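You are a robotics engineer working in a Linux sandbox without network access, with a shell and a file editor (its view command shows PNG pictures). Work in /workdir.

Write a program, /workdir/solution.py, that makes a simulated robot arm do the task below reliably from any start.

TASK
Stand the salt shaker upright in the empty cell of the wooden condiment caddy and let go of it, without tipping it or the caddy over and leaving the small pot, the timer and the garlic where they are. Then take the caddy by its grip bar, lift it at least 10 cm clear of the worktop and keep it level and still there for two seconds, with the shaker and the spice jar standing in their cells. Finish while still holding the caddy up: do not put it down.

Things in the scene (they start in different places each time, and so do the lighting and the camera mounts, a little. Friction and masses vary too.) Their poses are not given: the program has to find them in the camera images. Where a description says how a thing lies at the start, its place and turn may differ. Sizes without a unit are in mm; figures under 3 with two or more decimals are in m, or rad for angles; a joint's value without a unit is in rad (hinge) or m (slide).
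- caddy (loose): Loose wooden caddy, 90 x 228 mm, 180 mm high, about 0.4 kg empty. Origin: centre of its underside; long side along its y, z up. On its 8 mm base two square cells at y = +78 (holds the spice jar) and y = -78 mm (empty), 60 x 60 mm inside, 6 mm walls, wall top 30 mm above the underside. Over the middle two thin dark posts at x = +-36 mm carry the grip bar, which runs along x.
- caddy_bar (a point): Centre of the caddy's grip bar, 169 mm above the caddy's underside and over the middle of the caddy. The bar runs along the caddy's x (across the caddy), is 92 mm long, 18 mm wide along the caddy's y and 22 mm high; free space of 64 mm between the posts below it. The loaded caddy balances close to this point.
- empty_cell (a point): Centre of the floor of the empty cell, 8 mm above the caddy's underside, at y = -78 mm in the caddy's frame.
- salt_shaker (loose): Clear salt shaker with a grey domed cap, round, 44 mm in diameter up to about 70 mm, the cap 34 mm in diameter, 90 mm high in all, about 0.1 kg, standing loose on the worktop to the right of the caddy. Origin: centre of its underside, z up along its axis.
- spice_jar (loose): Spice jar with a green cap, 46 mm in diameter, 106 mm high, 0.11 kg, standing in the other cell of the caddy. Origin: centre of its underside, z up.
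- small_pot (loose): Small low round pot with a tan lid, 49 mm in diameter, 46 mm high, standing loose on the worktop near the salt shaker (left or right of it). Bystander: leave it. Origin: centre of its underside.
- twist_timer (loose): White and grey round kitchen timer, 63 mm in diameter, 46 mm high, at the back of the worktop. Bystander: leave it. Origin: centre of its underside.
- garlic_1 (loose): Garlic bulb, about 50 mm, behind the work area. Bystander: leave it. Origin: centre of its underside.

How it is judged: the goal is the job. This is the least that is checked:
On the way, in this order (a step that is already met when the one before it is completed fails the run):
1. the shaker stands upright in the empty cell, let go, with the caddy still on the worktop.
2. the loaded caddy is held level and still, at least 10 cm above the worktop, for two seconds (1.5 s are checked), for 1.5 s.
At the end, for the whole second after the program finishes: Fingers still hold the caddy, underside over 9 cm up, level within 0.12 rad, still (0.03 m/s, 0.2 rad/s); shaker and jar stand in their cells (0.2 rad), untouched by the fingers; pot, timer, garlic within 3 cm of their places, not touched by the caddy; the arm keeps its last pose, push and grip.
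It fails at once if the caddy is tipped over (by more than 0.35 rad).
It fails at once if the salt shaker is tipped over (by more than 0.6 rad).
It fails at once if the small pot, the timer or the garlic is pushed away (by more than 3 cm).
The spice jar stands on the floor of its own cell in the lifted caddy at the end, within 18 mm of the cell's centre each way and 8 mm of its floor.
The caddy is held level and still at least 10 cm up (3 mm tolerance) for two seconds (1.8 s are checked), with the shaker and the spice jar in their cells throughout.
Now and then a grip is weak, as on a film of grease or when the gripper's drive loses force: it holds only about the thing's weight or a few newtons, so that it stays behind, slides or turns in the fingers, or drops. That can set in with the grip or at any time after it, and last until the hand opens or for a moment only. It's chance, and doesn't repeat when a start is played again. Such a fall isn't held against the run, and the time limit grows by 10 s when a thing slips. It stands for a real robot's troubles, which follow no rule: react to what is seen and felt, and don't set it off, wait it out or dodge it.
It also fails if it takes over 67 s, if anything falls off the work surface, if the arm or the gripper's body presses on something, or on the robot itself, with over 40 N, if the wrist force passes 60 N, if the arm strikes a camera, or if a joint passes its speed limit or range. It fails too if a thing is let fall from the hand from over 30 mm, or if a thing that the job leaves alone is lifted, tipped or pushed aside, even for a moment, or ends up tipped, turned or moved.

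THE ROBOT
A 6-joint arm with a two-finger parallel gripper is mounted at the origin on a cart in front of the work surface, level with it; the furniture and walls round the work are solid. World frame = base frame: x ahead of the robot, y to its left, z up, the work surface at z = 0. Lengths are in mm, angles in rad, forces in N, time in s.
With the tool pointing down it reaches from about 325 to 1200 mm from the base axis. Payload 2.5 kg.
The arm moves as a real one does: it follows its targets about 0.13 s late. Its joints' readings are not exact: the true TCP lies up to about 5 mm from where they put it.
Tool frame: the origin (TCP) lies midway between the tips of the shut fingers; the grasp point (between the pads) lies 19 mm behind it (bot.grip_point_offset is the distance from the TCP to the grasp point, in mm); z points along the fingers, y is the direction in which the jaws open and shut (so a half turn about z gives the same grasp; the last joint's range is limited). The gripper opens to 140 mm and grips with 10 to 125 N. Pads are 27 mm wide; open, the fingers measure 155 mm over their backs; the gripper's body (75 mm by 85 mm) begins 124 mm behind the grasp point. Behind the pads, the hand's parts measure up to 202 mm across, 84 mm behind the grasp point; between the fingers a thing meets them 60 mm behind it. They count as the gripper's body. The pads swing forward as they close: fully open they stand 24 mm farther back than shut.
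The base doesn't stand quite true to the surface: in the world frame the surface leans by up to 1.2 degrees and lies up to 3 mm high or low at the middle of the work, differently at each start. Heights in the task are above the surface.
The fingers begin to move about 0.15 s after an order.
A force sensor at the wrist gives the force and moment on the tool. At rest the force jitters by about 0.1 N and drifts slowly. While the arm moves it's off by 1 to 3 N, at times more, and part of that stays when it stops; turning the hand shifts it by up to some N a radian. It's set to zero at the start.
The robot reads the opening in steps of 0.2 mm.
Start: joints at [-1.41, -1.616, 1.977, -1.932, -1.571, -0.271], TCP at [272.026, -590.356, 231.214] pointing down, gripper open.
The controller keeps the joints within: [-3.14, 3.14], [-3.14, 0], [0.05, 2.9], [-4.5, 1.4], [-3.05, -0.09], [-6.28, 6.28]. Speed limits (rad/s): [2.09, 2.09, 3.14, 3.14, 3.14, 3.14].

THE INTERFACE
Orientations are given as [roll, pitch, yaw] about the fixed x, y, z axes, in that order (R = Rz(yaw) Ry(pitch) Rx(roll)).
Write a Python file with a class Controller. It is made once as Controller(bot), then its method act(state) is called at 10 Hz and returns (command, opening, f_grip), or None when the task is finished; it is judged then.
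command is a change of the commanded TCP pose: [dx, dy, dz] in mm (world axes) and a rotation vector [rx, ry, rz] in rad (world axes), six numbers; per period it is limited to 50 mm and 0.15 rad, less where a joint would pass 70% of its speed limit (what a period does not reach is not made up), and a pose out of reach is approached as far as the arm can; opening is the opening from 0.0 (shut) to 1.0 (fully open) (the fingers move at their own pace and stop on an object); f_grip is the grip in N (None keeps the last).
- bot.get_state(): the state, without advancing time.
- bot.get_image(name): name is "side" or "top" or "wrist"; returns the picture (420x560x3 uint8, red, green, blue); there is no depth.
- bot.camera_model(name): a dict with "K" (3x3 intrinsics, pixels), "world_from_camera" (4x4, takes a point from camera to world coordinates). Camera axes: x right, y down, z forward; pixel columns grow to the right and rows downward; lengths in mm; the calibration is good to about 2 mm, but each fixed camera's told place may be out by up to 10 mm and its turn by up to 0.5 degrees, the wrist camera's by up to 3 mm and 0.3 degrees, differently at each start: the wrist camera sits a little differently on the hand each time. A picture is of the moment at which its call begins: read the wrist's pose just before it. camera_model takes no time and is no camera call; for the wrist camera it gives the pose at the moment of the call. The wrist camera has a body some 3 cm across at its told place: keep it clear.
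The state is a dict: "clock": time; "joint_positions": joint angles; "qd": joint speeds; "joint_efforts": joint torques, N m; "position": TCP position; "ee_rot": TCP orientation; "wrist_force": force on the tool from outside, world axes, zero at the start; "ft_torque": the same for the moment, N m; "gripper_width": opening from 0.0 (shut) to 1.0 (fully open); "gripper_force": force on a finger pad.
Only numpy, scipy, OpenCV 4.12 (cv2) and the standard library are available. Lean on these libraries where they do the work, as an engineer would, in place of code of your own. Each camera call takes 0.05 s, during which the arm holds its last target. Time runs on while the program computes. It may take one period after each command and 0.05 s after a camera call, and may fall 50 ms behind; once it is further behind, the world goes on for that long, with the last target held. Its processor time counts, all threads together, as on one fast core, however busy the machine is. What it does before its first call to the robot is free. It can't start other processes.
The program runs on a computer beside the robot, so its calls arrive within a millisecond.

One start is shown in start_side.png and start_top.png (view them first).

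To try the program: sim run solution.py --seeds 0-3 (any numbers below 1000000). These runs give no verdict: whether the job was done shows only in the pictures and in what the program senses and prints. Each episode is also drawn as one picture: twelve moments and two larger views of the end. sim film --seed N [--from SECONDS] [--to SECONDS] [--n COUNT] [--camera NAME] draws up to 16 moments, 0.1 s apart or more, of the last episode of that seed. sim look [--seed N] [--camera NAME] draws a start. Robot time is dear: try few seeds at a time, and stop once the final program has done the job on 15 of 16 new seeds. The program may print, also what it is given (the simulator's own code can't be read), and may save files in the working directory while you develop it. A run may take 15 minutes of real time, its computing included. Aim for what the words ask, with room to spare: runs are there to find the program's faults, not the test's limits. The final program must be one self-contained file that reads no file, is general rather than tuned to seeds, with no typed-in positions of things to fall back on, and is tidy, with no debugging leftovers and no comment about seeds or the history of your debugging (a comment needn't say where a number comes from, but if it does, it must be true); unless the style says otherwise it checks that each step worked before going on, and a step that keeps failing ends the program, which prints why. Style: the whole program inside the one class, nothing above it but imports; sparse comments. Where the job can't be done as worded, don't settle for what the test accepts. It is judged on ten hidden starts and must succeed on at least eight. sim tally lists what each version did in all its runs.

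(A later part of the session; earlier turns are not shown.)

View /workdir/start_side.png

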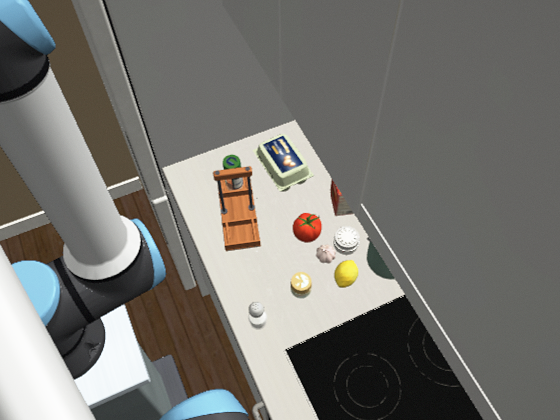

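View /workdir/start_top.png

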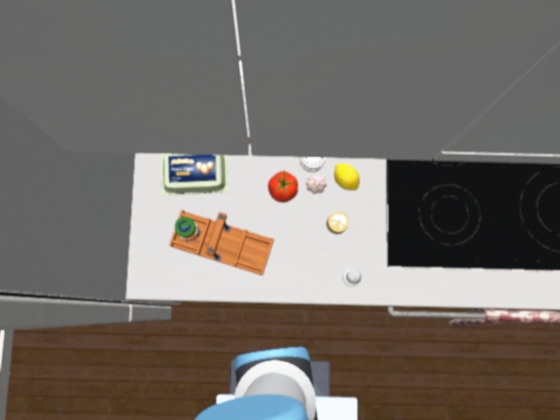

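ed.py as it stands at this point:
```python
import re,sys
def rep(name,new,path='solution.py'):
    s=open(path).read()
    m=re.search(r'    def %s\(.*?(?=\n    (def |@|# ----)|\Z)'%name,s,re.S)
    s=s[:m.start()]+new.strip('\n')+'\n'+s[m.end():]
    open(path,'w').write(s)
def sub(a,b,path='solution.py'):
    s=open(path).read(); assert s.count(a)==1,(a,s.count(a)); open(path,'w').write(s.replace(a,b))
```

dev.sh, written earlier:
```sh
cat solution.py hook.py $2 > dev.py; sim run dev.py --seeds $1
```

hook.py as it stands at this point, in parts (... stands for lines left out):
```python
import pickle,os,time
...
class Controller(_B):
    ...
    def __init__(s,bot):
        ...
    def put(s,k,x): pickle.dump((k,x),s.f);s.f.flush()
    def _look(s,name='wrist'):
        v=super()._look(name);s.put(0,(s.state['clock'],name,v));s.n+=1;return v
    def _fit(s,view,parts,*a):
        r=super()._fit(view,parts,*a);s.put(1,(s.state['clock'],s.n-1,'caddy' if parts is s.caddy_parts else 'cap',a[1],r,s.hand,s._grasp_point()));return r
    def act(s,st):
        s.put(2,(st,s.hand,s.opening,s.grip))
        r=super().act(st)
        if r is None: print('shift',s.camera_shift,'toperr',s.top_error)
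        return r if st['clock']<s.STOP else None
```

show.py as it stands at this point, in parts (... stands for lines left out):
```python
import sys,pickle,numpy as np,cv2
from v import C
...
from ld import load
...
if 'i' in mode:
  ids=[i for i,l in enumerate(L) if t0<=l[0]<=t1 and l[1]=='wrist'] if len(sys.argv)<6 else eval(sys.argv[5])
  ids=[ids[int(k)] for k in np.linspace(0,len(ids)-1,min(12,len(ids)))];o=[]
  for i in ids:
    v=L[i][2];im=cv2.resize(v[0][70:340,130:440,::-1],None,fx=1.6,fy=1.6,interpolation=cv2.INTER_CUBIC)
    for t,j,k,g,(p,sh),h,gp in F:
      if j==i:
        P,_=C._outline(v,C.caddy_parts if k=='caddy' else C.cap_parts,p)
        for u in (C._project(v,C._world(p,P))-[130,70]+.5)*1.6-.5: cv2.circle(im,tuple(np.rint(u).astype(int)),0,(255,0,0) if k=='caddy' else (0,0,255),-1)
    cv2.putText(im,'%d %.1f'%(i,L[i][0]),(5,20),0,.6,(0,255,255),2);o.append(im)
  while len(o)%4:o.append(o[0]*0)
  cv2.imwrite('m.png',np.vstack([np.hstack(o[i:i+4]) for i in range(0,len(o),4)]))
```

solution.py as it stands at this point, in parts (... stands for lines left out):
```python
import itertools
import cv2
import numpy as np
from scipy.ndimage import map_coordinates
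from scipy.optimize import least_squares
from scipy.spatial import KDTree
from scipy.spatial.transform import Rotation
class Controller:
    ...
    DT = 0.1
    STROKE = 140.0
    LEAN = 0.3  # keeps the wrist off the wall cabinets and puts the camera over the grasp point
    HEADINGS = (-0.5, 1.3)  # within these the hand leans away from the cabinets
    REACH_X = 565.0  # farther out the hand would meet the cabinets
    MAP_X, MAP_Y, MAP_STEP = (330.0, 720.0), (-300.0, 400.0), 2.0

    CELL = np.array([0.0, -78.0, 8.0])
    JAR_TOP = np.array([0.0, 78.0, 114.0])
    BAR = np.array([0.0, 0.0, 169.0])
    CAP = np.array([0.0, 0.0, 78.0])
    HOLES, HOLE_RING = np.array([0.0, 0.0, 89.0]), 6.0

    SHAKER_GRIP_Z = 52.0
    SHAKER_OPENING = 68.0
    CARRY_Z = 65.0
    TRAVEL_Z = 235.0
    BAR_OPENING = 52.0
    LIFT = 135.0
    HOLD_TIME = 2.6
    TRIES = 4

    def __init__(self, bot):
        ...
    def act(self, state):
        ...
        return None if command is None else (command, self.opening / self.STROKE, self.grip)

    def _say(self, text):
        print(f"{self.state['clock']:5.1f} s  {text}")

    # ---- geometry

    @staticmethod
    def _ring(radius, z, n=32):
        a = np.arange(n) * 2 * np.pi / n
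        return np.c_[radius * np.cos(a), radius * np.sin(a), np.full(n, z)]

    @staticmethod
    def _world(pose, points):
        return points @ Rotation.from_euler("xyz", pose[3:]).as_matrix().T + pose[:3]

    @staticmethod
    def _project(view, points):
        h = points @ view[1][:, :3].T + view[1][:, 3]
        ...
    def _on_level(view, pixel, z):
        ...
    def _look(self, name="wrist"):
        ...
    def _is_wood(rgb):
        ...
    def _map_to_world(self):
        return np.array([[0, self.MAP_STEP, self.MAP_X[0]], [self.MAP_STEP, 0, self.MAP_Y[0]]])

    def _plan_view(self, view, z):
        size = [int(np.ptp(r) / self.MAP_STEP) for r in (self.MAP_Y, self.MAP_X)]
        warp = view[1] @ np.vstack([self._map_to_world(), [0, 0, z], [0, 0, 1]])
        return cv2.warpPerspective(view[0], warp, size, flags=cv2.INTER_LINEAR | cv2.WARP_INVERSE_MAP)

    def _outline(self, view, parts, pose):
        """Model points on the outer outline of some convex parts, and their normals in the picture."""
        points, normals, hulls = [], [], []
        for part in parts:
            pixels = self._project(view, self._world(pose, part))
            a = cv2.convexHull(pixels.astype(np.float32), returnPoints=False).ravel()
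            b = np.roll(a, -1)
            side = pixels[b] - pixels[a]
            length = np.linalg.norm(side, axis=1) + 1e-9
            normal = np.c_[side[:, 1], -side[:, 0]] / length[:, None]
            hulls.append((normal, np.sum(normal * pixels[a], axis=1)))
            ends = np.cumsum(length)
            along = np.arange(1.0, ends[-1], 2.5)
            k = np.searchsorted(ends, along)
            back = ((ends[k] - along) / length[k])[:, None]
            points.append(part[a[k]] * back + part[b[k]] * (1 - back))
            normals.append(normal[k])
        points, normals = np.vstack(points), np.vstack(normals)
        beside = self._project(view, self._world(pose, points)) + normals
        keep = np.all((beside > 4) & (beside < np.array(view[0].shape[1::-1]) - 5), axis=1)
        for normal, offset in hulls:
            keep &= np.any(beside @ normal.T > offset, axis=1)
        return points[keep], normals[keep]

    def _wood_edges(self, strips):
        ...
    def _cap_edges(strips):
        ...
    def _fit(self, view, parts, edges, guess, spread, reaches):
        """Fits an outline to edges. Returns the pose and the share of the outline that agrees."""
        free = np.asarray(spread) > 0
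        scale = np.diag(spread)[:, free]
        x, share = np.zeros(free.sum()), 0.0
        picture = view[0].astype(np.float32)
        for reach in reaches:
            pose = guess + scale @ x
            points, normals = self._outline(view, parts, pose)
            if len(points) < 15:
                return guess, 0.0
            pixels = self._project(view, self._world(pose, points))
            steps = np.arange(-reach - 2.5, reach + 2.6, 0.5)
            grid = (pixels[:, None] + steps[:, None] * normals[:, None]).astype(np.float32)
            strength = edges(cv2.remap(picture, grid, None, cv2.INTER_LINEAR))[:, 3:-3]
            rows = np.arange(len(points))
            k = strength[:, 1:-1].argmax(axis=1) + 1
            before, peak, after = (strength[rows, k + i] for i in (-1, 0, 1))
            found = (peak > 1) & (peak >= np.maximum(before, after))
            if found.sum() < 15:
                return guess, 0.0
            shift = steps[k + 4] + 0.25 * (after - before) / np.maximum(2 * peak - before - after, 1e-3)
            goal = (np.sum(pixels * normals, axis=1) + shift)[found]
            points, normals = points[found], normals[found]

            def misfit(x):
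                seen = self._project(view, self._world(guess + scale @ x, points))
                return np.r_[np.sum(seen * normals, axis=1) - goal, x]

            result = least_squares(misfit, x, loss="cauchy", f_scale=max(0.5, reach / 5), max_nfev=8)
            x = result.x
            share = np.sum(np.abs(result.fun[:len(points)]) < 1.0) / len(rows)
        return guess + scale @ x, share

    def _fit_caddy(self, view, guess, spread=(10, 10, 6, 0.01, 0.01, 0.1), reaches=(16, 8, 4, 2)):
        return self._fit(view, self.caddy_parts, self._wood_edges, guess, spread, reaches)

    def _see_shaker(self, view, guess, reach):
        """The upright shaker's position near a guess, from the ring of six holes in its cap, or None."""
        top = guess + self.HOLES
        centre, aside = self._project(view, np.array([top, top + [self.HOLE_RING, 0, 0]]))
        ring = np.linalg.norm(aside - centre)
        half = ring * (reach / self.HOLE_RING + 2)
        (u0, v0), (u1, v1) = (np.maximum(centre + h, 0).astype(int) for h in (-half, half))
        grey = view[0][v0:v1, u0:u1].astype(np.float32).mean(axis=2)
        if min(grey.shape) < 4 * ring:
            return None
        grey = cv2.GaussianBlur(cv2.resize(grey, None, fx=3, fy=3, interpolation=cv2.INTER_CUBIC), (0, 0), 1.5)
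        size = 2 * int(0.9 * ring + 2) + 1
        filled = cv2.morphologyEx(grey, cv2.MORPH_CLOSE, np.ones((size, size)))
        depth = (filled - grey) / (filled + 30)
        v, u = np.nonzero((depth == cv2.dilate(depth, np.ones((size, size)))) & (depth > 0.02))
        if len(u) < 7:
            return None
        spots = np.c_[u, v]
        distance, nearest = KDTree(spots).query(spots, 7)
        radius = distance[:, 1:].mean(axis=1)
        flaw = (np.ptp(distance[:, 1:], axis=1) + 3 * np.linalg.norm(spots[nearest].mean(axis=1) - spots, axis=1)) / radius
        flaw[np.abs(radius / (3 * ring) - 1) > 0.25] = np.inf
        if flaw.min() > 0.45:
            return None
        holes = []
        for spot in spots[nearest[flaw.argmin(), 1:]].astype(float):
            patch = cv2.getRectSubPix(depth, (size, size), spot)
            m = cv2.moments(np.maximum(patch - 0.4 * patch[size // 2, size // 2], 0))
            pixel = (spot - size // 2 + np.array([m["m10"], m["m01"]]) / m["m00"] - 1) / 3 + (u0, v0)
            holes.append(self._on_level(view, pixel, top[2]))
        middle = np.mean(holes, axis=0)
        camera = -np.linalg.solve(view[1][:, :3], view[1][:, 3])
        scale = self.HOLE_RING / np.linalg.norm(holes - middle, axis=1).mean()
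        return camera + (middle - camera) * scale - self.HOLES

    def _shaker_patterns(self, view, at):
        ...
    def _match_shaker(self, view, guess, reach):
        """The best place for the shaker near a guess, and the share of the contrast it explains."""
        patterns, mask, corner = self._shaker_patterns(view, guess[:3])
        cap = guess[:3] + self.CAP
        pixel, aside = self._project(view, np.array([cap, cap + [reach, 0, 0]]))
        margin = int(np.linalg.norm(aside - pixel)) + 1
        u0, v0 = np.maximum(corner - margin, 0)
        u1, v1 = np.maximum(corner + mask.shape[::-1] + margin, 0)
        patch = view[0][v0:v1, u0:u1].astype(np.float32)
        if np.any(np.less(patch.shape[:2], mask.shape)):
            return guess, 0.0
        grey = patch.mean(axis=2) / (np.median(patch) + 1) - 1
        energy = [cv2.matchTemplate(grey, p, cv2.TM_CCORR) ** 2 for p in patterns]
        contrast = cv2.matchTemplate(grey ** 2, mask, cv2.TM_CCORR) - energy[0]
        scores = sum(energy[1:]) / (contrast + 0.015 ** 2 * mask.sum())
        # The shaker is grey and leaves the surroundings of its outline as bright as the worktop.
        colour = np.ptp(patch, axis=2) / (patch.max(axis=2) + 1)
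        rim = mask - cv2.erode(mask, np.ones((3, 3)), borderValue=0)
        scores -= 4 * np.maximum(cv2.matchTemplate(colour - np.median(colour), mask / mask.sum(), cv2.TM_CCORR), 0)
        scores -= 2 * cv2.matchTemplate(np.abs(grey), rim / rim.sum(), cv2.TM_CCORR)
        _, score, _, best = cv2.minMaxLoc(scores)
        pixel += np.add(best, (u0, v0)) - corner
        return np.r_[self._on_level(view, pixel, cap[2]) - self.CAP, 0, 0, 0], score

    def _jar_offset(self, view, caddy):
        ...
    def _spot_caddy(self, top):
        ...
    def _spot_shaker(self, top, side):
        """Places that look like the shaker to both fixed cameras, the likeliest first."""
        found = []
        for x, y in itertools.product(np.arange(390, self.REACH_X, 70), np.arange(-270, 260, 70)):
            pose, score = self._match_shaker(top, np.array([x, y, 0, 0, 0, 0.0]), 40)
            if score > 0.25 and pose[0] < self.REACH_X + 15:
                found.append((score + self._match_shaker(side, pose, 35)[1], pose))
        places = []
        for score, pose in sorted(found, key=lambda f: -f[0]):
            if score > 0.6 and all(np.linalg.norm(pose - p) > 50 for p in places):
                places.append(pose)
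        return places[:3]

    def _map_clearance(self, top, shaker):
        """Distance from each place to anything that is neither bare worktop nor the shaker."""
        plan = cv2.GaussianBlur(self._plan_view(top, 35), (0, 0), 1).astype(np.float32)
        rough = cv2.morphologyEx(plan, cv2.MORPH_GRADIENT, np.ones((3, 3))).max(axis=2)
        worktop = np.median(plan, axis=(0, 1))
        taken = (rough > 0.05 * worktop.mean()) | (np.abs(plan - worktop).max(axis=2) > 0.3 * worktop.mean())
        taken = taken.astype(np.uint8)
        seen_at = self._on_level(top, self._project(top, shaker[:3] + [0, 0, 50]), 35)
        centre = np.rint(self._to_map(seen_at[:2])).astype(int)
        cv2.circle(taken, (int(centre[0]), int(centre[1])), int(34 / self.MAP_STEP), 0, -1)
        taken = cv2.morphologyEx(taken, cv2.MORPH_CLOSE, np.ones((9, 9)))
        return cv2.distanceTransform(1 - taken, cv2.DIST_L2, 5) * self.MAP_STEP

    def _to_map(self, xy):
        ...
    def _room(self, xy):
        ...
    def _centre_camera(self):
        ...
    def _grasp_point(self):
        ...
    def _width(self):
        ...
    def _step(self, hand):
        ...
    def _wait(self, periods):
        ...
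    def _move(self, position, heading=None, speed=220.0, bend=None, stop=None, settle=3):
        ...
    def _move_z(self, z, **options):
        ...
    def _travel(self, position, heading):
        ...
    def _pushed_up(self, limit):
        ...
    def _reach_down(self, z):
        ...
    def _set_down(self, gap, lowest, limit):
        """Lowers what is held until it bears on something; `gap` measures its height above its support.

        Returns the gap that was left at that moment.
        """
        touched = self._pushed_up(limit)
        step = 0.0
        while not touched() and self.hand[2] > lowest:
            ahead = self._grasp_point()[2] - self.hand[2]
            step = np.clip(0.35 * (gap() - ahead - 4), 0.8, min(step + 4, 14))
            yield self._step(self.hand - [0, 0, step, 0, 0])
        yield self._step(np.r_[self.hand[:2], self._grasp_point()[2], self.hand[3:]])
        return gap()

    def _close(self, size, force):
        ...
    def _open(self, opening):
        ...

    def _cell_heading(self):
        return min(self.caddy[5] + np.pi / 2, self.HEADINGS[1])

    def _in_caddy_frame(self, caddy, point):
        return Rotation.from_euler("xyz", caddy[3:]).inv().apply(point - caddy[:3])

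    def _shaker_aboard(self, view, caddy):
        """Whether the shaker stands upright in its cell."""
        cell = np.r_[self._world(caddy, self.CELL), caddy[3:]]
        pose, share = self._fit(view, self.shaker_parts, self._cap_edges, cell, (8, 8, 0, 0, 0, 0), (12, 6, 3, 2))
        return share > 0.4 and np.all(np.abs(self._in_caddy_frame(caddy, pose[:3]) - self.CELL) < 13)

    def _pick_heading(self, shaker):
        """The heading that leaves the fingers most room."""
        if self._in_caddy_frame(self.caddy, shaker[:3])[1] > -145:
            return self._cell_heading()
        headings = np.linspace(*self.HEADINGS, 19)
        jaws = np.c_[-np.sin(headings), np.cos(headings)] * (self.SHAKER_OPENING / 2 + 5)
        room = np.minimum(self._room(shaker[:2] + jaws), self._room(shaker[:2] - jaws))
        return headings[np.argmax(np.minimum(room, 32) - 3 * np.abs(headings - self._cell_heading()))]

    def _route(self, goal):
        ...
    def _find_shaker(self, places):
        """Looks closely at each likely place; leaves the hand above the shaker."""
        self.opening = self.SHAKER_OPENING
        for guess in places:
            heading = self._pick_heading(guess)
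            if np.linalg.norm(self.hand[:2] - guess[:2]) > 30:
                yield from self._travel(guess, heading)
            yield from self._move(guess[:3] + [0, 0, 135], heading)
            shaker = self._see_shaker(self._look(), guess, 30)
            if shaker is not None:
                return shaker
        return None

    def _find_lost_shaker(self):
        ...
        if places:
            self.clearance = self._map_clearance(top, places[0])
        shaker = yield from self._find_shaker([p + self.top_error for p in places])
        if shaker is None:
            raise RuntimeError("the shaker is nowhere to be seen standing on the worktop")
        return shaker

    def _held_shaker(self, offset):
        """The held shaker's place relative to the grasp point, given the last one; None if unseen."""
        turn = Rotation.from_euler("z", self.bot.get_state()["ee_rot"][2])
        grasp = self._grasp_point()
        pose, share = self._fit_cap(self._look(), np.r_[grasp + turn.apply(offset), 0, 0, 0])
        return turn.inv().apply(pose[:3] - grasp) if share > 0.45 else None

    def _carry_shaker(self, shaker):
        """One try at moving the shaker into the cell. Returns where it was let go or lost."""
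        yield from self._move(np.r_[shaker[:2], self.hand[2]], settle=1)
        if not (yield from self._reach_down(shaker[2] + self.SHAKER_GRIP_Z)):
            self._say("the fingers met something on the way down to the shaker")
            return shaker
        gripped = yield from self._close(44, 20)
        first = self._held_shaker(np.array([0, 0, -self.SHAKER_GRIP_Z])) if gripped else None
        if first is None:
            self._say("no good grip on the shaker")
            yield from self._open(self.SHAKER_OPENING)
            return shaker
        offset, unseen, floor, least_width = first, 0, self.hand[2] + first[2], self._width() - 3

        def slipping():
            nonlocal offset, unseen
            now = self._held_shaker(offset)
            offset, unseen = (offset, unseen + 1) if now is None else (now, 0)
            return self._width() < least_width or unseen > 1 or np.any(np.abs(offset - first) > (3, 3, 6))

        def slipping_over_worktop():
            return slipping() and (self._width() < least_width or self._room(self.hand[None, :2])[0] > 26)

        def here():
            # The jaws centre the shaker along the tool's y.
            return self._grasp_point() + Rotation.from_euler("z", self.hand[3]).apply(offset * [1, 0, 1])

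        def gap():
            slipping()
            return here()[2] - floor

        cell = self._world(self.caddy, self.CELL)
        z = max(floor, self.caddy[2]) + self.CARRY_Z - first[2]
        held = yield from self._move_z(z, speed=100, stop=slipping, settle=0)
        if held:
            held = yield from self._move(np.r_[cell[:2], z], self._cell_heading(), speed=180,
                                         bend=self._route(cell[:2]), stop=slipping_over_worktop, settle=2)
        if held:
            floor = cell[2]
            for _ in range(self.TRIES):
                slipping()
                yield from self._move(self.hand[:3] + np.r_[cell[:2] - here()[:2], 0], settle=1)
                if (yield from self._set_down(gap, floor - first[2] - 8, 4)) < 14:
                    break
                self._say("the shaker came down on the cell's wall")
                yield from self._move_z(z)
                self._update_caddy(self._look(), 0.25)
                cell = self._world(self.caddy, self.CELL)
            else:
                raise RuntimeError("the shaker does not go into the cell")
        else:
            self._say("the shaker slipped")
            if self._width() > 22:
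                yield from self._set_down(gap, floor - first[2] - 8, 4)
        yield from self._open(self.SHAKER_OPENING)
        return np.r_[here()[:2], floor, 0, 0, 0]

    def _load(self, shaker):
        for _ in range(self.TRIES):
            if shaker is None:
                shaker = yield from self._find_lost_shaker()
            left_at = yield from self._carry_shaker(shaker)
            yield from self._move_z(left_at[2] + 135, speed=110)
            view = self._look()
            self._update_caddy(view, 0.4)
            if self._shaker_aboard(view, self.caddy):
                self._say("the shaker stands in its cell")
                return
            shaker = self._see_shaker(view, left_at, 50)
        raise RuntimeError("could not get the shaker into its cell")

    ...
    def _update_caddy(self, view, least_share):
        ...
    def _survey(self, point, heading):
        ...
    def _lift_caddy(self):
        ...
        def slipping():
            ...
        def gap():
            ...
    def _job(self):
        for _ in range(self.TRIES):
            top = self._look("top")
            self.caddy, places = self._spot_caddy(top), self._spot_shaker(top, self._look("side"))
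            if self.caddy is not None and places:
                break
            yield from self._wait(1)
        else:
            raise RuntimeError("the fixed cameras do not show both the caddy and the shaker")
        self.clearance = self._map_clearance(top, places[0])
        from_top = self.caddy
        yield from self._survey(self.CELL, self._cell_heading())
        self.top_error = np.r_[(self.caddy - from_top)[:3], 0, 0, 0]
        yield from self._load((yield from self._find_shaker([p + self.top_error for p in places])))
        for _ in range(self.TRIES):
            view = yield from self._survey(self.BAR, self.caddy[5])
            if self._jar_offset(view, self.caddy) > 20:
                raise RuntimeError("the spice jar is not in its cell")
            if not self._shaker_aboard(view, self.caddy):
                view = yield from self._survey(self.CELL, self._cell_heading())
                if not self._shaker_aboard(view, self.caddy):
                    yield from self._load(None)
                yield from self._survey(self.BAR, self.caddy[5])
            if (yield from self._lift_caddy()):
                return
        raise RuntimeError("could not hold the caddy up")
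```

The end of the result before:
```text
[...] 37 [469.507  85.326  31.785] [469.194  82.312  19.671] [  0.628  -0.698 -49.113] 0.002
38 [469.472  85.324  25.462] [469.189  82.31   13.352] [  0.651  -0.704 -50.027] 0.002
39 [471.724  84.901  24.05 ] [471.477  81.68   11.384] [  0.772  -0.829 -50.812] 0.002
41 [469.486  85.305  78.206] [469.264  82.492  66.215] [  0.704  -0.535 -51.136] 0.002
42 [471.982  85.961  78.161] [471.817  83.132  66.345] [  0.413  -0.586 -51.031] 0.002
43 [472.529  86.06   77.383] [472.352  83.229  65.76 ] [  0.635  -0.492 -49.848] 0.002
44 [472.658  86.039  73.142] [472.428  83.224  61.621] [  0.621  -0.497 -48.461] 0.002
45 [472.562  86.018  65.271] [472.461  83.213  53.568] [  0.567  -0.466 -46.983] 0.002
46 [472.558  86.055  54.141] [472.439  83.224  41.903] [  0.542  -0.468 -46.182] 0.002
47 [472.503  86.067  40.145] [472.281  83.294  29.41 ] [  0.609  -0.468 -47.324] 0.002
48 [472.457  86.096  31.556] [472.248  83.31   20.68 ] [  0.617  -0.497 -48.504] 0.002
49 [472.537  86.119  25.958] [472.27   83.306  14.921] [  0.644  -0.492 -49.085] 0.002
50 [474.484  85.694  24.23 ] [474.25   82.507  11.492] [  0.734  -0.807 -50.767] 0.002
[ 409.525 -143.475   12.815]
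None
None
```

```bash
cd /workdir; cat > e7.py <<'E'
from ed import *
import re
sub("89.0]), 6.0","89.0]), 6.1")
s=open('solution.py').read()
s=re.sub(r"        self.cap_parts = .*\n","",s);s=re.sub(r"        self.shaker_parts = .*\n","",s)
i=s.index('    @staticmethod\n    def _cap_edges');j=s.index('    def _see_shaker')
s=s[:i]+'''    def _fit_caddy(self, view, guess, spread=(10, 10, 6, 0.01, 0.01, 0.1), reaches=(16, 8, 4, 2)):
        """Fits the caddy's outline to the wood's edges. Returns the pose and the share that agrees."""
'''+s[s.index('        free = np.asarray(spread)'):s.index('    def _fit_caddy')]+s[j:]
s=s.replace("self._outline(view, parts, pose)","self._outline(view, pose)").replace("strength = edges(","strength = self._wood_edges(")
s=s.replace("def _outline(self, view, parts, pose)","def _outline(self, view, pose)").replace("for part in parts:","for part in self.caddy_parts:").replace("outer outline of some convex parts, and","caddy's outer outline, and")
s=s.replace("self._shaker_patterns(view, guess[:3])","self._shaker_patterns(view, guess)").replace("cap = guess[:3] + self.CAP","cap = guess + self.CAP")
s=s.replace("return np.r_[self._on_level(view, pixel, cap[2]) - self.CAP, 0, 0, 0], score","return self._on_level(view, pixel, cap[2]) - self.CAP, score")
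s=s.replace("np.array([x, y, 0, 0, 0, 0.0])","np.array([x, y, 0.0])").replace("shaker[:3]","shaker").replace("guess[:3] + [0, 0, 135]","guess + [0, 0, self.LOOK_Z]").replace("left_at[2] + 135","left_at[2] + self.LOOK_Z")
s=s.replace("np.r_[here()[:2], floor, 0, 0, 0]","np.r_[here()[:2], floor]").replace("np.r_[(self.caddy - from_top)[:3], 0, 0, 0]","(self.caddy - from_top)[:3]")
s=s.replace("    CARRY_Z = 65.0\n","    LOOK_Z = 130.0\n    CARRY_Z = 65.0\n").replace("self._close(44, 20)","self._close(44, 16)")
s=s.replace('''            step = np.clip(0.35 * (gap() - ahead - 4), 0.8, min(step + 4, 14))
''','''            left = gap() - ahead
            step = min(step + 4, np.interp(left, (6, 12, 28, 55), (0.8, 2.2, 2.2, 14)))
''')
open('solution.py','w').write(s)
rep('_shaker_aboard','''
    def _shaker_aboard(self, view, caddy):
        """Whether the shaker stands upright in its cell."""
        shaker = self._see_shaker(view, self._world(caddy, self.CELL), 20)
        if shaker is None:
            return False
        holes = self._on_level(view, self._project(view, shaker + self.HOLES), self._world(caddy, self.CELL + self.HOLES)[2])
        return np.all(np.abs(self._in_caddy_frame(caddy, holes) - self.CELL)[:2] < 13)
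''')
rep('_held_shaker','''
    def _held_shaker(self, offset):
        """The held shaker's place relative to the grasp point, given the last one; None if unseen."""
        turn = Rotation.from_euler("z", self.bot.get_state()["ee_rot"][2])
        grasp = self._grasp_point()
        shaker = self._see_shaker(self._look(), grasp + turn.apply(offset), 15)
        return None if shaker is None else turn.inv().apply(shaker - grasp)
''')
E
python3 e7.py
python3 - <<'E'
s=open('/workdir/hook.py').read()
i=s.index('    def _fit(');j=s.index('    def act')
s=s[:i]+'''    def _look(s,name='wrist'):
        s.gp=s._grasp_point();v=super()._look(name);s.put(0,(s.state['clock'],name,v));s.n+=1;return v
    def _fit_caddy(s,view,g,*a):
        r=super()._fit_caddy(view,g,*a);s.put(1,(s.state['clock'],s.n-1,'caddy',g,r,s.hand,s.gp));return r
    def _see_shaker(s,view,g,*a):
        r=super()._see_shaker(view,g,*a);s.put(1,(s.state['clock'],s.n-1,'cap',g,(np.r_[g if r is None else r,0,0,0],float(r is not None)),s.hand,s.gp));return r
    def _set_down(s,*a):
        r=yield from super()._set_down(*a);print('set down gap %.1f'%r);return r
'''+s[j:]
open('/workdir/hook.py','w').write(s)
s=open('/workdir/show.py').read()
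s=s.replace("P,_=C._outline(v,C.caddy_parts if k=='caddy' else C.cap_parts,p)","P=C._outline(v,p)[0] if k=='caddy' else C._ring(9 if sh else 20,89)")
open('/workdir/show.py','w').write(s)
E
sh dev.sh 0;  python3 show.py 1418772 fi 15 99;python3 show.py 1418772 s 22 99
```

View /workdir/m.png

```text
seed 0: ran (33.15 s)
  peaks (forces smoothed over 0.04 s; joint_speed as a share of its limit): {'wrist_N': 19.53, 'joint_speed': 0.49}
  printed:
    tag 1418772
    set down gap 1.3
     19.8 s  the shaker stands in its cell
     31.8 s  holding the loaded caddy 134 mm up, 0.017 rad off level
    shift [1.642 0.    0.   ] toperr [-7.079  1.162 -0.405]
seed 0 drawn, picture: /workdir/pics/film_26_0.png
1 run
 15.1 37 cap [470.09  85.1   36.27] [0. 0. 0.] 1.00 rel [  0.79  -0.48 -53.65]
 15.2 38 cap [470.11  85.09  33.86] [0. 0. 0.] 1.00 rel [  0.79  -0.49 -53.72]
 15.3 39 cap [470.12  85.09  31.71] [0. 0. 0.] 1.00 rel [  0.8   -0.48 -53.66]
 15.5 40 cap [470.12  85.09  29.51] [0. 0. 0.] 1.00 rel [  0.8   -0.49 -53.66]
 15.7 41 cap [470.12  85.09  27.35] [0. 0. 0.] 1.00 rel [  0.82  -0.5  -53.6 ]
 15.8 42 cap [470.12  85.1   25.19] [0. 0. 0.] 1.00 rel [  0.79  -0.48 -53.58]
 15.9 43 cap [470.12  85.09  22.97] [0. 0. 0.] 1.00 rel [  0.79  -0.45 -53.61]
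 16.1 44 cap [470.12  85.09  20.74] [0. 0. 0.] 1.00 rel [  0.79  -0.46 -53.64]
 16.2 45 cap [470.11  85.1   18.72] [0. 0. 0.] 1.00 rel [  0.81  -0.49 -53.49]
 16.4 46 cap [470.11  85.1   16.91] [0. 0. 0.] 1.00 rel [  0.79  -0.48 -53.5 ]
 16.6 47 cap [470.11  85.1   15.43] [0. 0. 0.] 1.00 rel [  0.83  -0.49 -53.47]
 16.7 48 cap [470.11  85.1   14.3 ] [0. 0. 0.] 1.00 rel [  0.81  -0.46 -53.47]
 16.9 49 cap [470.11  85.1   13.31] [0. 0. 0.] 1.00 rel [  0.77  -0.46 -53.56]
 17.0 50 cap [470.12  85.1   12.49] [0. 0. 0.] 1.00 rel [  0.82  -0.49 -53.53]
 17.1 51 cap [470.11  85.1   11.75] [0. 0. 0.] 1.00 rel [  0.79  -0.47 -53.48]
 17.3 52 cap [470.12  85.1   10.94] [0. 0. 0.] 1.00 rel [  0.79  -0.48 -53.49]
 17.4 53 cap [470.12  85.1   10.1 ] [0. 0. 0.] 1.00 rel [  0.8   -0.46 -53.52]
 17.6 54 cap [470.12  85.1    9.3 ] [0. 0. 0.] 1.00 rel [  0.82  -0.48 -53.51]
 17.8 55 cap [470.11  85.09   8.47] [0. 0. 0.] 1.00 rel [  0.78  -0.48 -53.56]
 18.0 56 cap [470.77  84.63   8.62] [0. 0. 0.] 1.00 rel [  0.66  -0.76 -53.  ]
 19.8 57 caddy [491.71 159.99   0.91] [  0.29   0.85 -28.78] 0.69 rel [  22.24   74.45 -136.48]
 19.8 57 cap [469.73  84.73   8.42] [0. 0. 0.] 1.00 rel [   0.26   -0.81 -128.97]
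 23.0 59 caddy [490.94 163.7   -0.34] [  1.24   0.59 -28.66] 0.82 rel [  -2.01    4.61 -235.36]
 23.0 59 cap [468.1   86.68   4.16] [0. 0. 0.] 1.00 rel [ -24.85  -72.42 -230.86]
 26.7 60 caddy [491.43 164.39   0.95] [  1.41   0.79 -28.36] 0.51 rel [  -0.15    3.   -162.02]
 26.9 61 caddy [491.4  164.4    0.97] [  1.39   0.71 -28.62] 0.51 rel [  -0.05    2.99 -162.07]
 27.0 62 caddy [489.94 163.44   2.24] [  0.76   1.01 -28.37] 0.50 rel [  -0.82    2.04 -161.95]
 27.1 63 caddy [489.73 163.47   7.01] [  0.75   1.06 -28.31] 0.52 rel [  -0.92    2.06 -162.04]
 27.3 64 caddy [489.95 163.46  15.11] [  0.75   0.96 -28.39] 0.51 rel [  -0.75    2.05 -161.96]
 27.4 65 caddy [489.75 163.5   25.64] [  0.76   1.11 -28.41] 0.50 rel [  -1.01    2.1  -162.09]
 27.6 66 caddy [490.05 163.48  38.43] [  0.76   0.95 -28.39] 0.50 rel [  -0.77    2.08 -162.02]
 27.8 67 caddy [489.84 163.54  52.61] [  0.76   1.13 -28.43] 0.51 rel [  -1.03    2.13 -162.04]
 27.9 68 caddy [490.11 163.52  67.58] [  0.77   0.95 -28.46] 0.50 rel [  -0.8     2.11 -162.02]
 28.1 69 caddy [489.95 163.56  82.44] [  0.75   1.11 -28.35] 0.50 rel [  -0.99    2.15 -162.08]
 28.2 70 caddy [490.16 163.51  96.6 ] [  0.76   0.96 -28.39] 0.50 rel [  -0.79    2.09 -162.08]
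 28.4 71 caddy [490.05 163.54 109.26] [  0.75   1.06 -28.31] 0.50 rel [  -0.88    2.11 -162.06]
 28.5 72 caddy [490.22 163.52 119.94] [  0.78   0.91 -28.3 ] 0.50 rel [  -0.73    2.1  -162.02]
 28.6 73 caddy [490.11 163.54 128.11] [  1.48   0.95 -28.18] 0.50 rel [  -0.85    2.14 -161.81]
 28.8 74 caddy [490.23 163.54 133.19] [  1.46   0.86 -28.27] 0.50 rel [  -0.71    2.12 -161.62]
 29.2 75 caddy [489.99 163.58 135.24] [  1.45   0.93 -28.18] 0.49 rel [  -0.89    2.18 -161.65]
 29.2 75 cap [467.71  86.1  137.94] [0. 0. 0.] 1.00 rel [ -23.16  -75.29 -158.94]
 29.4 76 caddy [490.09 163.56 135.3 ] [  1.45   0.86 -28.27] 0.50 rel [  -0.76    2.16 -161.52]
 29.4 76 cap [467.68  86.04 137.69] [0. 0. 0.] 1.00 rel [ -23.17  -75.36 -159.13]
 29.6 77 caddy [489.97 163.61 135.34] [  1.47   0.94 -28.14] 0.49 rel [  -0.88    2.2  -161.49]
 29.6 77 cap [467.7   86.07 137.82] [0. 0. 0.] 1.00 rel [ -23.15  -75.34 -159.02]
 29.7 78 caddy [490.1  163.55 135.26] [  1.46   0.87 -28.29] 0.49 rel [  -0.74    2.15 -161.56]
 29.7 78 cap [467.7   86.08 137.84] [0. 0. 0.] 1.00 rel [ -23.14  -75.32 -158.98]
 29.9 79 caddy [489.94 163.61 135.29] [  1.45   0.95 -28.15] 0.49 rel [  -0.92    2.21 -161.56]
 29.9 79 cap [467.73  86.14 138.07] [0. 0. 0.] 1.00 rel [ -23.14  -75.26 -158.78]
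 30.0 80 caddy [490.08 163.55 135.32] [  1.46   0.87 -28.27] 0.50 rel [  -0.76    2.14 -161.52]
 30.0 80 cap [467.68  86.02 137.64] [0. 0. 0.] 1.00 rel [ -23.16  -75.39 -159.2 ]
 30.1 81 caddy [489.96 163.59 135.27] [  1.48   0.95 -28.15] 0.49 rel [  -0.9     2.19 -161.6 ]
 30.1 81 cap [467.71  86.09 137.87] [0. 0. 0.] 1.00 rel [ -23.15  -75.32 -158.99]
 30.3 82 caddy [490.1  163.56 135.24] [  1.46   0.88 -28.29] 0.50 rel [  -0.74    2.16 -161.57]
 30.3 82 cap [467.68  86.03 137.66] [0. 0. 0.] 1.00 rel [ -23.16  -75.36 -159.15]
 30.4 83 caddy [489.94 163.58 135.24] [  1.44   0.96 -28.15] 0.49 rel [  -0.9     2.18 -161.61]
 30.4 83 cap [467.71  86.08 137.86] [0. 0. 0.] 1.00 rel [ -23.14  -75.32 -158.99]
 30.6 84 caddy [490.08 163.56 135.26] [  1.46   0.88 -28.29] 0.50 rel [  -0.79    2.18 -161.61]
 30.6 84 cap [467.71  86.08 137.87] [0. 0. 0.] 1.00 rel [ -23.16  -75.31 -159.  ]
 30.8 85 caddy [489.95 163.58 135.22] [  1.46   0.96 -28.16] 0.49 rel [  -0.89    2.15 -161.61]
 30.8 85 cap [467.74  86.15 138.12] [0. 0. 0.] 1.00 rel [ -23.11  -75.28 -158.71]
 30.9 86 caddy [490.1  163.56 135.26] [  1.45   0.86 -28.28] 0.50 rel [  -0.77    2.14 -161.61]
 30.9 86 cap [467.71  86.1  137.94] [0. 0. 0.] 1.00 rel [ -23.16  -75.31 -158.93]
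 31.1 87 caddy [489.96 163.6  135.28] [  1.45   0.95 -28.15] 0.49 rel [  -0.89    2.18 -161.56]
 31.1 87 cap [467.7   86.07 137.82] [0. 0. 0.] 1.00 rel [ -23.15  -75.34 -159.02]
 31.2 88 caddy [490.08 163.56 135.28] [  1.44   0.88 -28.27] 0.50 rel [  -0.78    2.16 -161.56]
 31.2 88 cap [467.7   86.06 137.8 ] [0. 0. 0.] 1.00 rel [ -23.15  -75.34 -159.03]
 31.4 89 caddy [489.97 163.59 135.26] [  1.47   0.94 -28.16] 0.49 rel [  -0.88    2.18 -161.57]
 31.4 89 cap [467.67  86.   137.55] [0. 0. 0.] 1.00 rel [ -23.19  -75.4  -159.28]
 31.5 90 caddy [490.1  163.57 135.29] [  1.47   0.86 -28.27] 0.49 rel [  -0.74    2.17 -161.56]
 31.5 90 cap [467.71  86.11 137.97] [0. 0. 0.] 1.00 rel [ -23.13  -75.3  -158.88]
 31.6 91 caddy [489.97 163.58 135.27] [  1.45   0.94 -28.18] 0.49 rel [  -0.87    2.19 -161.58]
 31.6 91 cap [467.68  86.03 137.67] [0. 0. 0.] 1.00 rel [ -23.16  -75.36 -159.18]
 31.8 92 caddy [490.1  163.57 135.32] [  1.46   0.86 -28.28] 0.50 rel [  -0.75    2.14 -161.51]
 31.8 92 cap [467.71  86.09 137.9 ] [0. 0. 0.] 1.00 rel [ -23.14  -75.34 -158.94]
22.00 [488.51 145.26 235.     0.01] [-2.77 -0.03  0.55] w 140.0/140 F 0.0
22.10 [489.8  149.29 235.    -0.08] [-1.96 -1.7   0.8 ] w 140.0/140 F 0.0
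22.20 [490.9  152.72 235.    -0.15] [-2.21 -0.05 -1.58] w 140.0/140 F 0.0
22.30 [491.78 155.47 235.    -0.21] [-1.27  0.67 -0.67] w 140.0/140 F 0.0
22.40 [492.42 157.48 235.    -0.25] [-2.19  0.54 -0.65] w 140.0/140 F 0.0
22.50 [492.81 158.7  235.    -0.28] [-2.06 -0.19 -0.09] w 140.0/140 F 0.0
22.60 [492.94 159.11 235.    -0.29] [-2.5   0.01 -0.09] w 140.0/140 F 0.0
22.70 [492.94 159.11 235.    -0.29] [-1.59 -0.09 -0.58] w 140.0/140 F 0.0
22.80 [492.94 159.11 235.    -0.29] [-1.45 -0.2  -0.91] w 140.0/140 F 0.0
22.90 [492.94 159.11 235.    -0.29] [-1.45 -0.21 -0.71] w 140.0/140 F 0.0
23.00 [492.94 159.11 235.    -0.29] [-1.47 -0.31 -0.67] w 140.0/140 F 0.0
23.20 [492.12 160.26 235.    -0.29] [-1.92 -0.21 -0.62] w 140.0/52 F 0.0
23.30 [491.31 161.41 235.    -0.29] [-1.4  -0.16 -0.62] w 130.1/52 F 0.0
23.40 [491.31 161.41 235.    -0.29] [-1.57 -0.11 -0.71] w 105.1/52 F 0.0
23.50 [491.31 161.41 235.    -0.29] [-1.44  0.06 -0.84] w 80.2/52 F 0.0
23.60 [491.31 161.41 235.    -0.29] [-1.44 -0.08 -0.58] w 55.2/52 F 0.0
23.70 [491.31 161.41 235.    -0.29] [-1.52 -0.3  -0.34] w 52.0/52 F 0.0
23.80 [491.31 161.41 233.95  -0.29] [-1.29 -0.1  -0.43] w 52.0/52 F 0.0
23.90 [491.31 161.41 230.86  -0.29] [-1.29 -0.09 -0.44] w 52.0/52 F 0.0
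24.00 [491.31 161.41 225.9   -0.29] [-2.   -0.49 -0.32] w 52.0/52 F 0.0
24.10 [491.31 161.41 219.37  -0.29] [-1.49  0.37 -0.33] w 52.0/52 F 0.0
24.20 [491.31 161.41 211.65  -0.29] [-1.52 -0.27  0.09] w 52.0/52 F 0.0
24.30 [491.31 161.41 203.18  -0.29] [-1.14 -0.29 -0.58] w 52.0/52 F 0.0
24.40 [491.31 161.41 194.46  -0.29] [-1.88 -0.12 -0.44] w 52.0/52 F 0.0
24.50 [491.31 161.41 185.99  -0.29] [-2.04 -1.14 -0.68] w 52.0/52 F 0.0
24.60 [491.31 161.41 178.27  -0.29] [-1.68 -0.18  0.61] w 52.0/52 F 0.0
24.70 [491.31 161.41 171.74  -0.29] [-2.49 -0.16 -0.72] w 52.0/52 F 0.0
24.80 [491.31 161.41 166.79  -0.29] [-2.56 -0.04 -0.45] w 52.0/52 F 0.0
24.90 [491.31 161.41 163.7   -0.29] [-2.    0.12 -0.94] w 52.0/52 F 0.0
25.00 [491.31 161.41 162.64  -0.29] [-1.93 -0.71 -1.01] w 52.0/52 F 0.0
25.10 [491.31 161.41 162.64  -0.29] [-1.71 -0.27 -0.95] w 52.0/52 F 0.0
25.20 [491.31 161.41 162.64  -0.29] [-1.46 -0.3  -0.61] w 52.0/52 F 0.0
25.30 [491.31 161.41 162.64  -0.29] [-1.5  -0.3  -0.64] w 52.0/52 F 0.0
25.40 [491.31 161.41 162.64  -0.29] [-1.53 -0.36 -0.69] w 52.0/47 F 0.0
25.50 [491.31 161.41 162.64  -0.29] [-1.59 -0.08 -0.73] w 47.3/42 F 0.0
25.60 [491.31 161.41 162.64  -0.29] [-1.6  -0.37 -0.64] w 42.3/37 F 0.0
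25.70 [491.31 161.41 162.64  -0.29] [-1.59 -0.31 -0.53] w 37.3/32 F 0.0
25.80 [491.31 161.41 162.64  -0.29] [-1.74 -0.3  -0.7 ] w 32.2/27 F 0.0
25.90 [491.31 161.41 162.64  -0.29] [-1.59 -0.1  -0.52] w 27.2/22 F 0.0
26.00 [491.31 161.41 162.64  -0.29] [-1.46 -0.21 -0.68] w 22.2/17 F 0.0
26.10 [491.31 161.41 162.64  -0.29] [-1.09 -1.13  0.07] w 17.7/12 F 14.7
26.20 [491.31 161.41 162.64  -0.29] [-1.8  -1.02  0.13] w 17.7/7 F 14.9
26.30 [491.31 161.41 162.64  -0.29] [-1.71 -0.98  1.93] w 15.7/0 F 87.8
26.40 [491.31 161.41 162.64  -0.29] [-1.75 -1.01  2.1 ] w 15.7/0 F 87.8
26.50 [491.31 161.41 162.64  -0.29] [-1.79 -1.02  2.16] w 15.7/0 F 87.8
26.60 [491.31 161.41 162.64  -0.29] [-1.82 -1.15  1.97] w 15.7/0 F 87.8
26.70 [491.31 161.41 162.64  -0.29] [-1.68 -0.98  2.03] w 15.7/0 F 87.8
26.85 [491.31 161.41 164.34  -0.29] [-1.53 -0.33 -3.31] w 15.7/0 F 87.6
27.00 [491.31 161.41 169.33  -0.29] [-2.71 -0.63 -7.23] w 15.7/0 F 87.6
27.15 [491.31 161.41 177.37  -0.29] [-1.35 -0.76 -7.68] w 15.7/0 F 87.6
27.30 [491.31 161.41 188.06  -0.29] [-0.99 -0.5  -9.33] w 15.7/0 F 87.6
27.45 [491.31 161.41 200.86  -0.29] [-1.48 -0.09 -7.04] w 15.7/0 F 87.6
27.60 [491.31 161.41 215.12  -0.29] [-2.07  0.4  -7.52] w 15.7/0 F 87.6
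27.75 [491.31 161.41 230.14  -0.29] [-2.2 -0.3 -7.2] w 15.7/0 F 87.6
27.90 [491.31 161.41 245.16  -0.29] [-0.78 -1.19 -8.33] w 15.7/0 F 87.7
28.05 [491.31 161.41 259.43  -0.29] [-1.57 -0.1  -6.74] w 15.7/0 F 87.7
28.20 [491.31 161.41 272.23  -0.29] [-2.46 -0.08 -8.18] w 15.7/0 F 87.7
28.35 [491.31 161.41 282.92  -0.29] [-1.76  0.43 -7.66] w 15.7/0 F 87.7
28.50 [491.31 161.41 290.96  -0.29] [-2.55 -0.78 -7.14] w 15.7/0 F 87.7
28.65 [491.31 161.41 295.95  -0.29] [-0.84 -0.01 -6.61] w 15.7/0 F 87.7
28.80 [491.31 161.41 297.64  -0.29] [-1.56 -0.22 -6.18] w 15.7/0 F 87.7
28.95 [491.31 161.41 297.64  -0.29] [-1.6   0.12 -6.35] w 15.7/0 F 87.7
29.05 [491.31 161.41 297.64  -0.29] [-1.91 -0.   -6.55] w 15.7/0 F 87.7
29.15 [491.31 161.41 297.64  -0.29] [-1.63 -0.28 -6.67] w 15.7/0 F 87.7
29.25 [491.31 161.41 297.64  -0.29] [-1.94 -0.05 -6.63] w 15.7/0 F 87.6
29.40 [491.31 161.41 297.64  -0.29] [-1.66 -0.22 -6.6 ] w 15.7/0 F 87.6
29.55 [491.31 161.41 297.64  -0.29] [-1.74 -0.17 -6.72] w 15.7/0 F 87.7
29.70 [491.31 161.41 297.64  -0.29] [-1.63 -0.21 -6.83] w 15.7/0 F 87.6
29.85 [491.31 161.41 297.64  -0.29] [-1.53  0.03 -6.73] w 15.7/0 F 87.7
30.00 [491.31 161.41 297.64  -0.29] [-1.73 -0.2  -6.77] w 15.7/0 F 87.7
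30.15 [491.31 161.41 297.64  -0.29] [-1.78 -0.3  -6.58] w 15.7/0 F 87.6
30.30 [491.31 161.41 297.64  -0.29] [-1.68 -0.16 -6.7 ] w 15.7/0 F 87.7
30.45 [491.31 161.41 297.64  -0.29] [-1.7  -0.21 -6.65] w 15.7/0 F 87.7
30.60 [491.31 161.41 297.64  -0.29] [-1.54 -0.31 -6.5 ] w 15.7/0 F 87.6
30.75 [491.31 161.41 297.64  -0.29] [-1.7  -0.11 -6.57] w 15.7/0 F 87.7
30.90 [491.31 161.41 297.64  -0.29] [-1.62 -0.17 -6.61] w 15.7/0 F 87.7
31.05 [491.31 161.41 297.64  -0.29] [-1.73  0.02 -6.66] w 15.7/0 F 87.6
31.20 [491.31 161.41 297.64  -0.29] [-1.62 -0.12 -6.49] w 15.7/0 F 87.7
31.35 [491.31 161.41 297.64  -0.29] [-1.58 -0.12 -6.68] w 15.7/0 F 87.6
31.50 [491.31 161.41 297.64  -0.29] [-1.52 -0.06 -6.56] w 15.7/0 F 87.7
31.65 [491.31 161.41 297.64  -0.29] [-1.62 -0.32 -6.59] w 15.7/0 F 87.7
31.80 [491.31 161.41 297.64  -0.29] [-1.61 -0.31 -6.43] w 15.7/0 F 87.6
```

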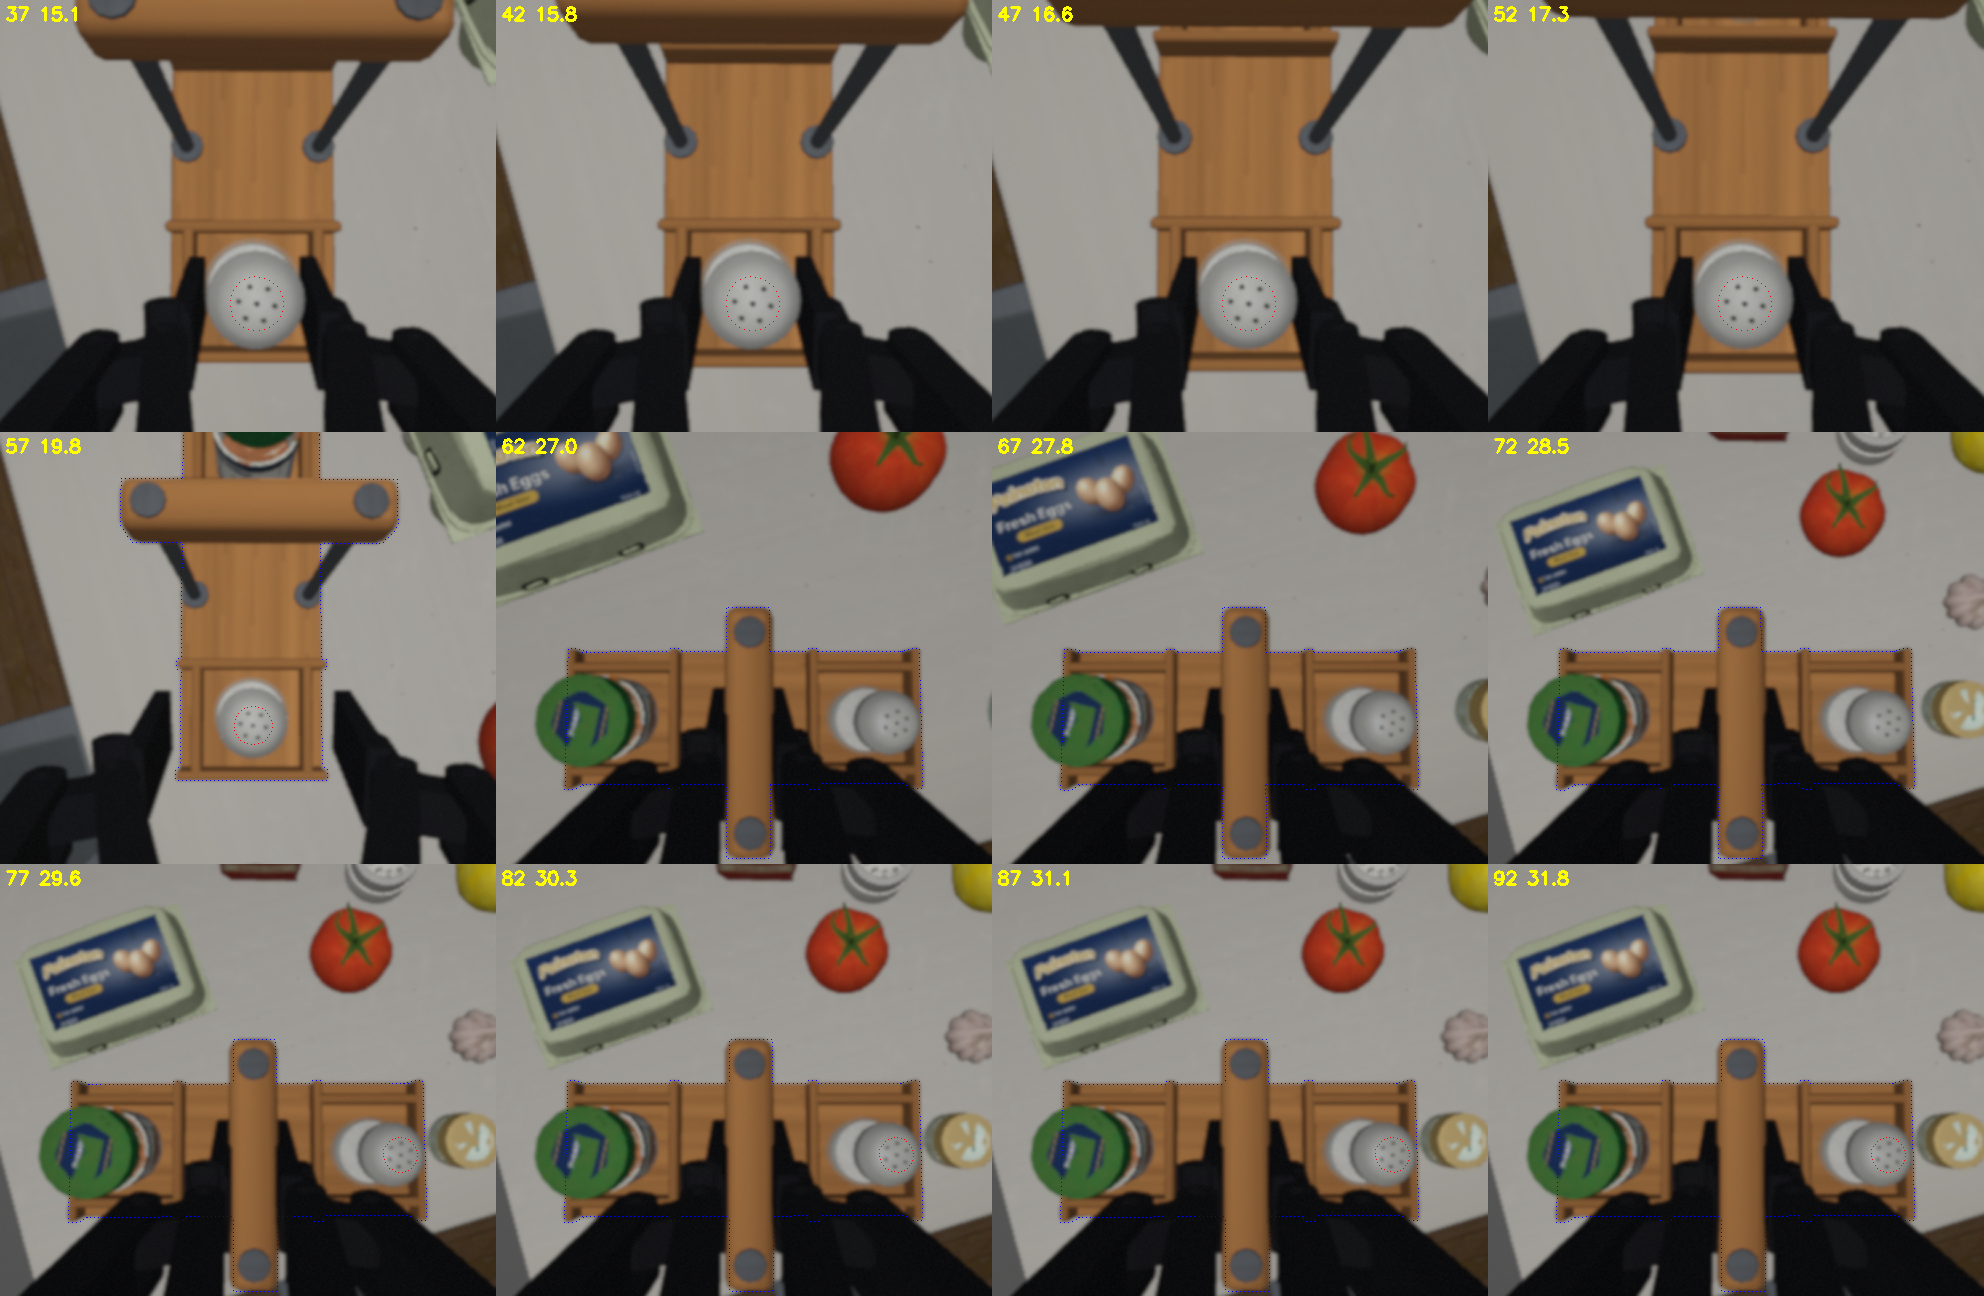

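```bash
cd /workdir; sh dev.sh 1-6
```

```text
seed 1: ran (32.05 s)
  peaks (forces smoothed over 0.04 s; joint_speed as a share of its limit): {'wrist_N': 8.17, 'joint_speed': 0.46}
  printed:
    tag 1411665
    set down gap 0.5
     19.4 s  the shaker stands in its cell
     30.7 s  holding the loaded caddy 134 mm up, 0.022 rad off level
    shift [-1.251  0.     0.   ] toperr [  7.656 -10.387  -3.365]
seed 2: stopped at 31.75 s: the program stopped with an error, or used up its computing time (31.75 s)
  peaks (forces smoothed over 0.04 s; joint_speed as a share of its limit): {'wrist_N': 11.28, 'joint_speed': 0.49}
  printed:
    Traceback (most recent call last):
      File "/workdir/dev.py", line 687, in act
        r=super().act(st)
      File "/workdir/dev.py", line 59, in act
        command = next(self.job, None)
      File "/workdir/dev.py", line 661, in _job
        if (yield from self._lift_caddy()):
            ^^^^^^^^^^^^^^^^^^^^^^^^^^^^^
      File "/workdir/dev.py", line 621, in _lift_caddy
        if slipping():
           ~~~~~~~~^^
      File "/workdir/dev.py", line 606, in slipping
        view = self._look()
      File "/workdir/dev.py", line 678, in _look
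        s.gp=s._grasp_point();v=super()._look(name);s.put(0,(s.state['clock'],name,v));s.n+=1;return v
                                                    ~~~~~^^^^^^^^^^^^^^^^^^^^^^^^^^^^^
      File "/workdir/dev.py", line 674, in put
        def put(s,k,x): pickle.dump((k,x),s.f);s.f.flush()
                        ~~~~~~~~~~~^^^^^^^^^^^
    OSError: [Errno 27] File too large
    tag 1440005
    set down gap 1.4
     19.9 s  the shaker stands in its cell
seed 3: ran (31.2 s)
  peaks (forces smoothed over 0.04 s; joint_speed as a share of its limit): {'wrist_N': 22.85, 'joint_speed': 0.48}
  printed:
    tag 1428571
    set down gap 1.2
     18.3 s  the shaker stands in its cell
     29.9 s  holding the loaded caddy 134 mm up, 0.018 rad off level
    shift [0.938 0.    0.   ] toperr [ 1.129 11.03  -6.949]
seed 4: ran (31.95 s)
  peaks (forces smoothed over 0.04 s; joint_speed as a share of its limit): {'wrist_N': 10.92, 'joint_speed': 0.5}
  printed:
    tag 1408504
    set down gap 1.8
     18.8 s  the shaker stands in its cell
     30.6 s  holding the loaded caddy 134 mm up, 0.018 rad off level
    shift [0.938 0.    0.   ] toperr [ 5.948 -1.285 -2.695]
seed 5: stopped at 32.55 s: the program stopped with an error, or used up its computing time (32.55 s)
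  peaks (forces smoothed over 0.04 s; joint_speed as a share of its limit): {'wrist_N': 11.2, 'joint_speed': 0.49}
  printed:
    Traceback (most recent call last):
      File "/workdir/dev.py", line 687, in act
        r=super().act(st)
      File "/workdir/dev.py", line 59, in act
        command = next(self.job, None)
      File "/workdir/dev.py", line 661, in _job
        if (yield from self._lift_caddy()):
            ^^^^^^^^^^^^^^^^^^^^^^^^^^^^^
      File "/workdir/dev.py", line 621, in _lift_caddy
        if slipping():
           ~~~~~~~~^^
      File "/workdir/dev.py", line 606, in slipping
        view = self._look()
      File "/workdir/dev.py", line 678, in _look
        s.gp=s._grasp_point();v=super()._look(name);s.put(0,(s.state['clock'],name,v));s.n+=1;return v
                                                    ~~~~~^^^^^^^^^^^^^^^^^^^^^^^^^^^^^
      File "/workdir/dev.py", line 674, in put
        def put(s,k,x): pickle.dump((k,x),s.f);s.f.flush()
                        ~~~~~~~~~~~^^^^^^^^^^^
    OSError: [Errno 27] File too large
    tag 1434733
    set down gap 2.3
     21.5 s  the shaker stands in its cell
seed 6: stopped at 31.05 s: the program stopped with an error, or used up its computing time (31.05 s)
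  peaks (forces smoothed over 0.04 s; joint_speed as a share of its limit): {'wrist_N': 16.19, 'joint_speed': 0.48}
  printed:
    Traceback (most recent call last):
      File "/workdir/dev.py", line 687, in act
        r=super().act(st)
      File "/workdir/dev.py", line 59, in act
        command = next(self.job, None)
      File "/workdir/dev.py", line 661, in _job
        if (yield from self._lift_caddy()):
            ^^^^^^^^^^^^^^^^^^^^^^^^^^^^^
      File "/workdir/dev.py", line 621, in _lift_caddy
        if slipping():
           ~~~~~~~~^^
      File "/workdir/dev.py", line 606, in slipping
        view = self._look()
      File "/workdir/dev.py", line 678, in _look
        s.gp=s._grasp_point();v=super()._look(name);s.put(0,(s.state['clock'],name,v));s.n+=1;return v
                                                    ~~~~~^^^^^^^^^^^^^^^^^^^^^^^^^^^^^
      File "/workdir/dev.py", line 674, in put
        def put(s,k,x): pickle.dump((k,x),s.f);s.f.flush()
                        ~~~~~~~~~~~^^^^^^^^^^^
    OSError: [Errno 27] File too large
    tag 1441364
    set down gap 1.5
     20.6 s  the shaker stands in its cell
seed 1 drawn, picture: /workdir/pics/film_32_1.png
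seed 2 drawn, picture: /workdir/pics/film_32_2.png
seed 3 drawn, picture: /workdir/pics/film_32_3.png
seed 4 drawn, picture: /workdir/pics/film_32_4.png
seed 5 drawn, picture: /workdir/pics/film_32_5.png
seed 6 drawn, picture: /workdir/pics/film_32_6.png
6 run
```

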